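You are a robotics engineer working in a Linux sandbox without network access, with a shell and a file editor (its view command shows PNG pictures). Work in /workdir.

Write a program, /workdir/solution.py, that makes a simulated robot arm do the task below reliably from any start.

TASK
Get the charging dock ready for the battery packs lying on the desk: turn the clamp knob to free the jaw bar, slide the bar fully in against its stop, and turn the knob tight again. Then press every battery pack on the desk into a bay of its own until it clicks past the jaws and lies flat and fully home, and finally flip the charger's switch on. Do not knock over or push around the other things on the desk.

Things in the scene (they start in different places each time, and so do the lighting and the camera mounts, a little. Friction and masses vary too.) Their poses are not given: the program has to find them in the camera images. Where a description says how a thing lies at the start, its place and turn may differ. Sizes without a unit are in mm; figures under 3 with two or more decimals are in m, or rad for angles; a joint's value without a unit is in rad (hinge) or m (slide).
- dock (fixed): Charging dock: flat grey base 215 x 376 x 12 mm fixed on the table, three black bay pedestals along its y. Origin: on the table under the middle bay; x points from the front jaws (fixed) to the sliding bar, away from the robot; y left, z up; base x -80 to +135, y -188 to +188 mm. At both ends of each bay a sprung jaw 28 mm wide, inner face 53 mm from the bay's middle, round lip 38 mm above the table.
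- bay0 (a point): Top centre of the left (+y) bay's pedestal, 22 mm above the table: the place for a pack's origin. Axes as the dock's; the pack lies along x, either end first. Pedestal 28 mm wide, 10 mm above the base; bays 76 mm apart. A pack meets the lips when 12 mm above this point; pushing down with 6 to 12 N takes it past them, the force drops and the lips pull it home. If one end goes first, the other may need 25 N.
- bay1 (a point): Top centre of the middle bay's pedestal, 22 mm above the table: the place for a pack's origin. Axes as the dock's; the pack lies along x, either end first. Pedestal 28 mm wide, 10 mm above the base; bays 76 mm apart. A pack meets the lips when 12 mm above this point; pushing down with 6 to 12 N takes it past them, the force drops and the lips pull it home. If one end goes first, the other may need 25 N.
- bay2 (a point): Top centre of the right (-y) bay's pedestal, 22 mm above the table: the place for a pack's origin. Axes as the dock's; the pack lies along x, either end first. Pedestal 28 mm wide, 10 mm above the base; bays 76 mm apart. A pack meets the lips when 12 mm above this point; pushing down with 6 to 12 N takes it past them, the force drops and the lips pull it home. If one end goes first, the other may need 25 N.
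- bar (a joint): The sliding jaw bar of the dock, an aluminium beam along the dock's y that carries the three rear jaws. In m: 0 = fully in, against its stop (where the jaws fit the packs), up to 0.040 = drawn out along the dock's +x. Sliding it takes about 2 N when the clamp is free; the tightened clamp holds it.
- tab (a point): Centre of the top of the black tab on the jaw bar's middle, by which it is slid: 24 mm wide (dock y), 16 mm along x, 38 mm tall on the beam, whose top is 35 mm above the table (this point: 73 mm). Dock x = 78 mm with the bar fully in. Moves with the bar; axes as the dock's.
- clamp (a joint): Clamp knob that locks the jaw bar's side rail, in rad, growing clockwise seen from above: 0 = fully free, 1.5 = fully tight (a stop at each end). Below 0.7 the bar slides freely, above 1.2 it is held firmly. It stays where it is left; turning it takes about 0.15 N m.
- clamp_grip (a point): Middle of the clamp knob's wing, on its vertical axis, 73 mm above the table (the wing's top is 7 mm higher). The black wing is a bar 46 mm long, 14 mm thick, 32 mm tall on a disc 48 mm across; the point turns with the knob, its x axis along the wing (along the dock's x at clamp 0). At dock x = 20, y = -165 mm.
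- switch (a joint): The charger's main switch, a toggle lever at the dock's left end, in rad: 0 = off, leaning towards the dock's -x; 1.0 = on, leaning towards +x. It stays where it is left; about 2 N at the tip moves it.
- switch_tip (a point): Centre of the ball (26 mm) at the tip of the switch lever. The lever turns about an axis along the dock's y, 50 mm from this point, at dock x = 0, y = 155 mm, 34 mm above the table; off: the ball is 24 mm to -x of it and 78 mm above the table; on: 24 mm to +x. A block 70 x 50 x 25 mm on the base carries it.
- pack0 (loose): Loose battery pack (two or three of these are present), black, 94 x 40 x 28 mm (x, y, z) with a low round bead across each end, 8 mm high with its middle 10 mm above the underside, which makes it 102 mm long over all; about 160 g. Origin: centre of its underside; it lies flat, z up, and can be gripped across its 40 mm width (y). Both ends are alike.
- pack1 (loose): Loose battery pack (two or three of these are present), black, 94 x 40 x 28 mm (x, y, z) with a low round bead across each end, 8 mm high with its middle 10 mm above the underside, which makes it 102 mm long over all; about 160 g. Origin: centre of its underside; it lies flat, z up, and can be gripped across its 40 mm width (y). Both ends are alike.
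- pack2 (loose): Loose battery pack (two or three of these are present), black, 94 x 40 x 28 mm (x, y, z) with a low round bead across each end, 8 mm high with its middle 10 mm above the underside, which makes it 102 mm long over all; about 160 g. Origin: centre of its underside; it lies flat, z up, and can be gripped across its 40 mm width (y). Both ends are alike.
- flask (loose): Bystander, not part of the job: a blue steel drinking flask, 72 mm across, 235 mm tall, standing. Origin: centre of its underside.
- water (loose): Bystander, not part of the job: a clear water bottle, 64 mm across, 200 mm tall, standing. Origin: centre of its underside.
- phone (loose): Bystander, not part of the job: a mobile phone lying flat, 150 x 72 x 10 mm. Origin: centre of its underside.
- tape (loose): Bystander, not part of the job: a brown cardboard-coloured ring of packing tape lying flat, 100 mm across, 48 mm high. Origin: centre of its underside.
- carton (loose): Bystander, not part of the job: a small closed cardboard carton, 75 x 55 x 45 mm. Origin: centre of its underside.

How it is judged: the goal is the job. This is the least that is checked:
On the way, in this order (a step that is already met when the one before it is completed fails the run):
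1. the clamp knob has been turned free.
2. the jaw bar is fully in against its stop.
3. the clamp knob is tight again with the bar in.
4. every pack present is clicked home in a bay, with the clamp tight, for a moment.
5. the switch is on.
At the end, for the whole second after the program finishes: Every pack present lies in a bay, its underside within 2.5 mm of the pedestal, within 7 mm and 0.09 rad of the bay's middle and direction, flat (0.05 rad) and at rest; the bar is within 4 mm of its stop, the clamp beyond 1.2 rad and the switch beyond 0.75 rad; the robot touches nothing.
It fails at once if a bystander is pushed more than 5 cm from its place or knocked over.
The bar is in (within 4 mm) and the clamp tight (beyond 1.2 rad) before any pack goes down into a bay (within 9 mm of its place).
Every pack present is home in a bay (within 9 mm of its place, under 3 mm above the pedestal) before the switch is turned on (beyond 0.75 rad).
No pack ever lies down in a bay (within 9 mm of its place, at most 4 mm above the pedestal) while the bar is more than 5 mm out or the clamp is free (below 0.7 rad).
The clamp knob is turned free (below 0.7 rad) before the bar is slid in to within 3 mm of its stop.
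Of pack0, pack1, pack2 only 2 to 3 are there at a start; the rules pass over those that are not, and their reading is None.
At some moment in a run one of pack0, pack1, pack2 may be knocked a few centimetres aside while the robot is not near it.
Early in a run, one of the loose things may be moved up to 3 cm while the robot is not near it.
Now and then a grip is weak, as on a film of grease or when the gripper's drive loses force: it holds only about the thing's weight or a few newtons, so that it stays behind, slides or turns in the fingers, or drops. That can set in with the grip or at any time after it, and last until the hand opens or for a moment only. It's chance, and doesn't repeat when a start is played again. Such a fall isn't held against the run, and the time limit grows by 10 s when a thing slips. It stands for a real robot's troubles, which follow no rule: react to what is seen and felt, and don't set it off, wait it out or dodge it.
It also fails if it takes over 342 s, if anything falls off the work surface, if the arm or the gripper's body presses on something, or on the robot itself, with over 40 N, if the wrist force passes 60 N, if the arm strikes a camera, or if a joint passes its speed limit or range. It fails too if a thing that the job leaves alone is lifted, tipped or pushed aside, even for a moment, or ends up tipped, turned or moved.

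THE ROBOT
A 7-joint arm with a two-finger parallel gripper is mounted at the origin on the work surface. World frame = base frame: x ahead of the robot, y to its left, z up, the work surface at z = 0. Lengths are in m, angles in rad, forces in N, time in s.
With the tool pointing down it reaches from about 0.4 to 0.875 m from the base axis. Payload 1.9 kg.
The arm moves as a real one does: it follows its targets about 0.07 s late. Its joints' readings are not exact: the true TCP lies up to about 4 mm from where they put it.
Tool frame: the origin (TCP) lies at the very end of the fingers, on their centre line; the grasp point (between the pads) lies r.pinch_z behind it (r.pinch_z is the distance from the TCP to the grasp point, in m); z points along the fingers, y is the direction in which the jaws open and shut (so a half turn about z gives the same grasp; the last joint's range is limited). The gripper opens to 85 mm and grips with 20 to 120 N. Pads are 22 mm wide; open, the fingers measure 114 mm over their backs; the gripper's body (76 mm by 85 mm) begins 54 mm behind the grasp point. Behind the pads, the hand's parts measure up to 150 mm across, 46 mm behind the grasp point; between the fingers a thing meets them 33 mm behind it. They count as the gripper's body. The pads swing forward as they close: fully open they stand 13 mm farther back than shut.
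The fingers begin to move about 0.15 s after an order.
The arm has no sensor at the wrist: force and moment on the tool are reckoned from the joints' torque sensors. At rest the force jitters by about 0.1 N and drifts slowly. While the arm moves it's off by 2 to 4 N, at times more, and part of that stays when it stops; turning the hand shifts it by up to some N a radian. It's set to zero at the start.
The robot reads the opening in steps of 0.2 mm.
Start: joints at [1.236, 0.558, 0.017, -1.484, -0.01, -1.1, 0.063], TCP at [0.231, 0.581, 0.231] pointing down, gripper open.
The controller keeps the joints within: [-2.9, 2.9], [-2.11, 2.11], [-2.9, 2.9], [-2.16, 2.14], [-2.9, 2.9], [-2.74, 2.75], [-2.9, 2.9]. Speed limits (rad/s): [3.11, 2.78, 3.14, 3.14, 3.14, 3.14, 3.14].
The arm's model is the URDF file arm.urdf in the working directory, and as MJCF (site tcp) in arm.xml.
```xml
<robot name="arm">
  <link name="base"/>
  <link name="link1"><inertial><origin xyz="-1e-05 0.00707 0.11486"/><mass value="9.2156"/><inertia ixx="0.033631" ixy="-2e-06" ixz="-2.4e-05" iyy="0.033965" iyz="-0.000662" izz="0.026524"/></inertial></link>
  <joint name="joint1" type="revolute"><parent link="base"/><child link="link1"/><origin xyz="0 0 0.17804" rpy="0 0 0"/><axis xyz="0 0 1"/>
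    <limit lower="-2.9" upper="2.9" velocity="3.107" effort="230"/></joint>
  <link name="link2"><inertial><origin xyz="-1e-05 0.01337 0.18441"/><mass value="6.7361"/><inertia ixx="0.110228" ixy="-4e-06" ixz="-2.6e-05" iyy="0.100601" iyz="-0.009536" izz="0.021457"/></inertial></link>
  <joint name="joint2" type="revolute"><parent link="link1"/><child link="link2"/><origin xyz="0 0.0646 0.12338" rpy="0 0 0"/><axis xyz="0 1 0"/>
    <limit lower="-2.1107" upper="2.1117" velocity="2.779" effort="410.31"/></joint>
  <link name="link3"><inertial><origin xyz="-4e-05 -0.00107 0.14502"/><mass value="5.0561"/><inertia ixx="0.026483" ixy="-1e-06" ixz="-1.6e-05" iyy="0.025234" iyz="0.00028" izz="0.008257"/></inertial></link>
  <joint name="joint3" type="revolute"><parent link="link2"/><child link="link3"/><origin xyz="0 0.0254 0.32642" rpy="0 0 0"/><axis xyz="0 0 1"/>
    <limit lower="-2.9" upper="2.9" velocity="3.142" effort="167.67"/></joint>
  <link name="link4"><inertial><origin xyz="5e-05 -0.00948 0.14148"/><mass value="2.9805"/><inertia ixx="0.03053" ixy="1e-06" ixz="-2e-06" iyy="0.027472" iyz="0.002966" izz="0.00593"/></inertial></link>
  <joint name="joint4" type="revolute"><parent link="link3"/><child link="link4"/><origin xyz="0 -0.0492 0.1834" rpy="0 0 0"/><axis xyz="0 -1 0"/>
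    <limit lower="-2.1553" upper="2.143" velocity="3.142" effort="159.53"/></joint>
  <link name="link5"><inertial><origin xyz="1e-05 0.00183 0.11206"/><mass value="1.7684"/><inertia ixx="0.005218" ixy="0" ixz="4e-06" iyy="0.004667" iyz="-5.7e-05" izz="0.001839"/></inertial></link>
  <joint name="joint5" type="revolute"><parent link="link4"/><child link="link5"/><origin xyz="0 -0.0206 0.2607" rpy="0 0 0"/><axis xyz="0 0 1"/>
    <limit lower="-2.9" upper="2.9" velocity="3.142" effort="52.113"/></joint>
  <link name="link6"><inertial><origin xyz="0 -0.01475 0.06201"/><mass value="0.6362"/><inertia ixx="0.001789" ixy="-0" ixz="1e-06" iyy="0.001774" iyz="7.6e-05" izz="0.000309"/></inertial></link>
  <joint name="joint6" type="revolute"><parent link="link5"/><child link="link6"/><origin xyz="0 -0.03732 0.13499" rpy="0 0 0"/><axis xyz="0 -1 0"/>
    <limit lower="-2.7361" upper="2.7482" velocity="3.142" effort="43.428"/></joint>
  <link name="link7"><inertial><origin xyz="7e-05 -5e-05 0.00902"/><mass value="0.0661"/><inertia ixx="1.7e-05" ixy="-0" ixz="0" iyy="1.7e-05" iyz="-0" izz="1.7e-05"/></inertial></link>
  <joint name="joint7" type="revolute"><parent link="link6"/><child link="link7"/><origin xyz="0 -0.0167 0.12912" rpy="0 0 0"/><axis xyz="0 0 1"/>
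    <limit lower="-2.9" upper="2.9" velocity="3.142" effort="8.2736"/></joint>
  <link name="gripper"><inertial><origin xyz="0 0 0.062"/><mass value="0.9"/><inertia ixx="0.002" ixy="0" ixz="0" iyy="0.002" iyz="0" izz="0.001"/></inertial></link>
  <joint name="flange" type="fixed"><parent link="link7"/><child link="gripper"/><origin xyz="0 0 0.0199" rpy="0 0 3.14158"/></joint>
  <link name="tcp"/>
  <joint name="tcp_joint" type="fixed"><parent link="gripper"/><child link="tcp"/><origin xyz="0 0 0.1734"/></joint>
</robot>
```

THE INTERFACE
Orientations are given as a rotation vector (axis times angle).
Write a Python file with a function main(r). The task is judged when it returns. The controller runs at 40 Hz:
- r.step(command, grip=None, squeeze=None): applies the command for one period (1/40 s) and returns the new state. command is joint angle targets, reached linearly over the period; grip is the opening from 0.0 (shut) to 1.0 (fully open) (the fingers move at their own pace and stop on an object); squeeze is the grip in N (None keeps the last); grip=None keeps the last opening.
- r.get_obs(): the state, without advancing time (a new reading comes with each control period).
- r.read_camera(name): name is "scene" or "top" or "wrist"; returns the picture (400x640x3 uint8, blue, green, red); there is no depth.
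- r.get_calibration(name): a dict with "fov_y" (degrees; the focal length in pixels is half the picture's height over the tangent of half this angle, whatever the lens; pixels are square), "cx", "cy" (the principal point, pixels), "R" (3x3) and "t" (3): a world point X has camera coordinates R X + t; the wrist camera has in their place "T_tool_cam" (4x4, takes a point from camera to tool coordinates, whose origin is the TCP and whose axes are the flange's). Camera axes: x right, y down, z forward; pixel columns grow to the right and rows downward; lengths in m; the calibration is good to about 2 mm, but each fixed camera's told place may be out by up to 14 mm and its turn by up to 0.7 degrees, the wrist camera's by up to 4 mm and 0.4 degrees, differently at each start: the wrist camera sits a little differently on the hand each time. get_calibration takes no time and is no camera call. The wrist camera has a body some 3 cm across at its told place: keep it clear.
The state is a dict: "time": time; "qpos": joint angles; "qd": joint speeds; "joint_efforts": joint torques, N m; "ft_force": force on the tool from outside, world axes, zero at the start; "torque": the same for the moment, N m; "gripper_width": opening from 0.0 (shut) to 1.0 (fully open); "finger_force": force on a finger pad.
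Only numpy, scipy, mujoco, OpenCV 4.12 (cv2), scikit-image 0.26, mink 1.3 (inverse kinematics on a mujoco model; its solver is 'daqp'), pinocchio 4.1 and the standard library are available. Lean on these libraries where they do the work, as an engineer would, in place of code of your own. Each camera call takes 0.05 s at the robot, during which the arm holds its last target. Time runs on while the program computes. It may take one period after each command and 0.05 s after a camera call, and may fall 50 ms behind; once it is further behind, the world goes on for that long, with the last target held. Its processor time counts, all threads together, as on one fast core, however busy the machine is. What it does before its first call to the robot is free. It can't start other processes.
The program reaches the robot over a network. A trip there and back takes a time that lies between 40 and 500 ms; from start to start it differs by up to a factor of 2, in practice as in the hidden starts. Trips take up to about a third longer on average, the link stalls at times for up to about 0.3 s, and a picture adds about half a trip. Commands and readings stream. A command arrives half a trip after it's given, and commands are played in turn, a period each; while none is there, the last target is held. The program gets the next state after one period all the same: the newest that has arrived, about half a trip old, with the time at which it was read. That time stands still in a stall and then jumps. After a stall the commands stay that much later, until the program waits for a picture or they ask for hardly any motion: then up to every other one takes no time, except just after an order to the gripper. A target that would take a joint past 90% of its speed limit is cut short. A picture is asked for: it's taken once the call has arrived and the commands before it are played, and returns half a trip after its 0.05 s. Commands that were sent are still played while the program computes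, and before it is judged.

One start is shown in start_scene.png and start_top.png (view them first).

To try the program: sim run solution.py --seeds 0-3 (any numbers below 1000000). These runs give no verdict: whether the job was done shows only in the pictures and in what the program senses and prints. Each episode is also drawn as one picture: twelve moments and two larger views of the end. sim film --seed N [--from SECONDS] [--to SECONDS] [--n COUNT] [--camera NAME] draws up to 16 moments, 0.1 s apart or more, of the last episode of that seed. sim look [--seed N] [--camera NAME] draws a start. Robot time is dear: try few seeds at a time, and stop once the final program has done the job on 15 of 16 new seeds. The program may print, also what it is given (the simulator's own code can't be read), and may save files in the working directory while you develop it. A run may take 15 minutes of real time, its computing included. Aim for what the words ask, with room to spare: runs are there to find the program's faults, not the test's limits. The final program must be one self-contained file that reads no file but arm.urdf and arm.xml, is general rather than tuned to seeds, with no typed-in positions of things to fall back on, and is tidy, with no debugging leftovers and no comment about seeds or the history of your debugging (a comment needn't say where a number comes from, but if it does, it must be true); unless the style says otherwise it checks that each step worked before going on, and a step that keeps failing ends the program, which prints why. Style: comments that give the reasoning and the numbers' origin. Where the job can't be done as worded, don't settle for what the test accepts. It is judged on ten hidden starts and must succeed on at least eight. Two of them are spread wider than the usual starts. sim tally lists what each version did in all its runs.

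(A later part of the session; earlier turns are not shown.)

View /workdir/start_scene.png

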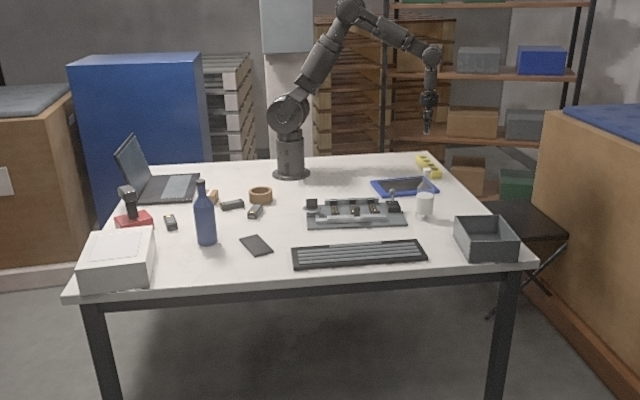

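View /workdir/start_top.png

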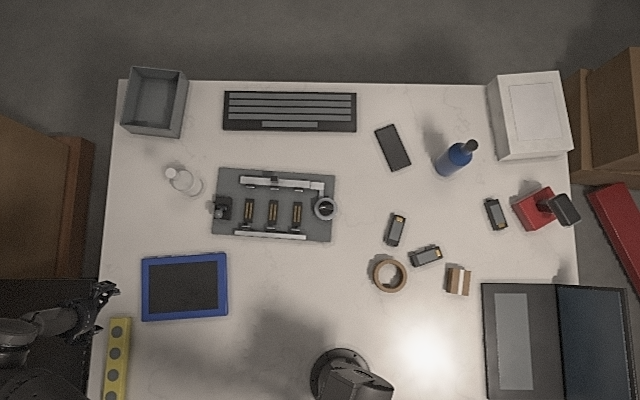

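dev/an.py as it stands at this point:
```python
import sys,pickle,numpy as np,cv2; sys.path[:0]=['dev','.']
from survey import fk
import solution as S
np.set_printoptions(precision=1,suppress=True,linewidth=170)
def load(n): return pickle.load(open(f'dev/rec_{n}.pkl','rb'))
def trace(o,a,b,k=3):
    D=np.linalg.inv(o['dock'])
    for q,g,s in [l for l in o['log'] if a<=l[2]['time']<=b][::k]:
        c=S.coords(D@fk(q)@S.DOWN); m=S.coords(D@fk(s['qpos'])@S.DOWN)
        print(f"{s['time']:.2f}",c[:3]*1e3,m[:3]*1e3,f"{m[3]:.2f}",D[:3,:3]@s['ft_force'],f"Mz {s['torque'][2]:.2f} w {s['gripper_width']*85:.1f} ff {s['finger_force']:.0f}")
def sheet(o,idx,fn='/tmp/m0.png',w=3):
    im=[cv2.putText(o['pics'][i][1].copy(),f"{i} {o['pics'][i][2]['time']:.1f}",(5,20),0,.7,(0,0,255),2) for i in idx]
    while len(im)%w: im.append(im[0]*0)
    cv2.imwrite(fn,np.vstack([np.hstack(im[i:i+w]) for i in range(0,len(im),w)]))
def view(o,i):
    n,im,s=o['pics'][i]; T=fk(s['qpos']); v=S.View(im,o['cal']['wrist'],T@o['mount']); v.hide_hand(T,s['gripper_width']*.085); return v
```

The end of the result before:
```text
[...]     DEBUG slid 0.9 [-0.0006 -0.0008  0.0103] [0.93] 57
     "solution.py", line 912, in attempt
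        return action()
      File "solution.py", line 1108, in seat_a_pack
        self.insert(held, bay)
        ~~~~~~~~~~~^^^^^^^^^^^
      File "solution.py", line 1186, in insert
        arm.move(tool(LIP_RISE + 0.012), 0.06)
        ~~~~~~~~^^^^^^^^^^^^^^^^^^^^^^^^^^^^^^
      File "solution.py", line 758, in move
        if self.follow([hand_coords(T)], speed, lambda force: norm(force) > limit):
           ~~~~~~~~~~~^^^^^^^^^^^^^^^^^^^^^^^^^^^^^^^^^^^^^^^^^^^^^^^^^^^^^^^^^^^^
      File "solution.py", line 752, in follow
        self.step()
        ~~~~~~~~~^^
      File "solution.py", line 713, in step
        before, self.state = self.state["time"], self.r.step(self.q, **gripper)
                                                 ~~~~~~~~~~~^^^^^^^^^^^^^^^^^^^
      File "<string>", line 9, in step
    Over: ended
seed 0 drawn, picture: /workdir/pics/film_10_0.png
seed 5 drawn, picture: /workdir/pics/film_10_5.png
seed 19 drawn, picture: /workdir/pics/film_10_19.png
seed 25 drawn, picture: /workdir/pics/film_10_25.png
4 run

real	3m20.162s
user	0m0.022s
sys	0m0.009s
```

```bash
cd /workdir; ls -t dev/*.pkl; wc -l solution.py; python -c "
import sys,glob,os; sys.path.insert(0,'dev')
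from an import *
ims=[]
n25=[f[8:-4] for f in glob.glob('dev/rec_*.pkl') if f[8:-4] not in('7955','5970','5542','5035')]
for n,ts in [(7955,(183.5,)),(5970,(127.5,)),(5542,(91.3,))]+[(k,(126.1,)) for k in n25]:
    o=load(n); T=np.array([p[2]['time'] for p in o['pics']])
    for t in ts:
        i=np.abs(T-t).argmin(); print(n,i); ims.append(np.hstack([o['pics'][j][1] for j in(i-2,i-1,i)]))
cv2.imwrite('/tmp/m0.png',np.vstack(ims))
trace(load(5542),59.5,62.7,4)"
```

View /tmp/m0.png

View /workdir/pics/film_10_25.png

```text
dev/rec_7955.pkl
dev/rec_5970.pkl
dev/rec_5542.pkl
dev/rec_5035.pkl
dev/survey1.pkl
1239 solution.py
7955 44
5970 31
5542 23
59.50 [ 109.4 -285.9   10. ] [ 109.4 -285.2    9.6] -0.75 [ 1.4 -1.   0.1] Mz -0.05 w 60.1 ff 0
59.61 [ 109.4 -285.9   10. ] [ 109.4 -285.2    9.5] -0.75 [ 1.3 -1.1  0. ] Mz -0.05 w 60.1 ff 0
59.71 [ 109.4 -285.9   10. ] [ 109.4 -285.2    9.5] -0.75 [ 1.3 -1.   0. ] Mz -0.06 w 60.1 ff 0
59.81 [ 109.4 -285.9   10. ] [ 109.4 -285.2    9.5] -0.75 [ 1.3 -1.   0.1] Mz -0.06 w 60.1 ff 0
59.91 [ 109.4 -285.9   10. ] [ 109.4 -285.2    9.5] -0.75 [ 1.3 -1.   0. ] Mz -0.06 w 60.1 ff 0
60.00 [ 109.4 -285.9   10. ] [ 109.4 -285.2    9.5] -0.75 [ 1.2 -1.  -0. ] Mz -0.06 w 60.1 ff 0
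60.10 [ 109.4 -285.9   10. ] [ 109.4 -285.2    9.5] -0.75 [ 1.2 -1.   0. ] Mz -0.07 w 60.1 ff 0
60.20 [ 109.4 -285.9   10. ] [ 109.4 -285.2    9.5] -0.75 [ 1.3 -1.   0. ] Mz -0.06 w 60.1 ff 0
60.29 [ 109.4 -285.9   10. ] [ 109.4 -285.2    9.5] -0.75 [ 1.1 -0.9  0.1] Mz -0.06 w 60.1 ff 0
60.41 [ 109.4 -285.9   10. ] [ 109.4 -285.2    9.5] -0.75 [ 1.3 -0.9 -0.1] Mz -0.06 w 60.1 ff 0
60.50 [ 109.4 -285.9   10. ] [ 109.4 -285.2    9.5] -0.75 [ 1.1 -1.   0.2] Mz -0.06 w 60.1 ff 0
60.60 [ 109.4 -285.9   10. ] [ 109.4 -285.2    9.5] -0.75 [ 1.3 -0.9  0.1] Mz -0.07 w 46.9 ff 0
60.71 [ 109.4 -285.9   10. ] [ 109.5 -285.2    9.6] -0.75 [ 0.5 -1.4  9. ] Mz -0.03 w 39.3 ff 22
60.80 [ 109.4 -285.9   10. ] [ 109.5 -285.1    9.6] -0.75 [ 0.5 -2.3  7.5] Mz -0.02 w 39.3 ff 22
60.90 [ 109.4 -285.9   10. ] [ 109.5 -285.1    9.5] -0.75 [ 0.8 -0.7 -0.9] Mz -0.05 w 39.6 ff 8
61.25 [ 109.4 -285.9   10. ] [ 109.5 -285.1    9.5] -0.75 [ 0.8 -0.9 -0.5] Mz -0.04 w 39.8 ff 5
61.25 [ 109.4 -285.9   10.3] [ 109.5 -285.1    9.5] -0.75 [ 0.8 -0.9 -0.5] Mz -0.04 w 39.8 ff 5
61.49 [ 109.4 -285.9   11. ] [ 109.5 -285.1    9.5] -0.75 [ 0.8 -0.9 -0.5] Mz -0.06 w 39.8 ff 5
61.58 [ 109.4 -285.9   12.3] [ 109.5 -285.1    9.5] -0.75 [ 0.7 -0.8 -0.4] Mz -0.06 w 39.8 ff 5
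61.68 [ 109.4 -285.9   13.6] [ 109.5 -285.1    9.5] -0.75 [ 0.8 -0.9 -0.5] Mz -0.06 w 39.8 ff 5
61.79 [ 109.4 -285.9   15. ] [ 109.7 -285.1   10.2] -0.75 [ 1.1 -1.3 -0.6] Mz -0.04 w 39.8 ff 4
61.89 [ 109.4 -285.9   15. ] [ 109.5 -285.    12.3] -0.75 [ 1.4 -0.5 -0.8] Mz -0.05 w 39.8 ff 4
61.98 [ 109.4 -285.9   16.2] [ 109.5 -285.1   14.2] -0.75 [ 0.5 -1.1 -1.6] Mz -0.01 w 39.8 ff 4
62.08 [ 109.4 -285.9   22.5] [ 109.5 -285.    14.7] -0.75 [ 0.8 -1.4 -2. ] Mz -0.02 w 39.8 ff 4
62.19 [ 109.4 -285.9   34.3] [ 108.5 -284.6   16.2] -0.75 [ 0.7 -0.6 -2.9] Mz 0.01 w 39.6 ff 4
62.29 [ 109.4 -285.9   48.8] [ 106.9 -284.3   23.4] -0.75 [ 1.9 -0.7 -2.2] Mz -0.06 w 39.6 ff 5
62.38 [ 109.4 -285.9   61.6] [ 105.1 -284.6   35.4] -0.75 [ 1.2 -2.1 -1.7] Mz -0.03 w 30.7 ff 0
62.49 [ 109.4 -285.9   69.4] [ 106.2 -285.3   53.2] -0.75 [ 0.2 -0.2 -1.4] Mz -0.01 w 13.4 ff 0
62.58 [ 109.4 -285.9   71.6] [ 108.5 -285.6   65.9] -0.75 [ 0.9 -0.9 -0.2] Mz -0.02 w 0.5 ff 0
62.68 [ 109.4 -285.9   71.7] [ 109.4 -285.8   72.7] -0.75 [ 0.6 -1.1  0. ] Mz -0.01 w 0.0 ff 0
```

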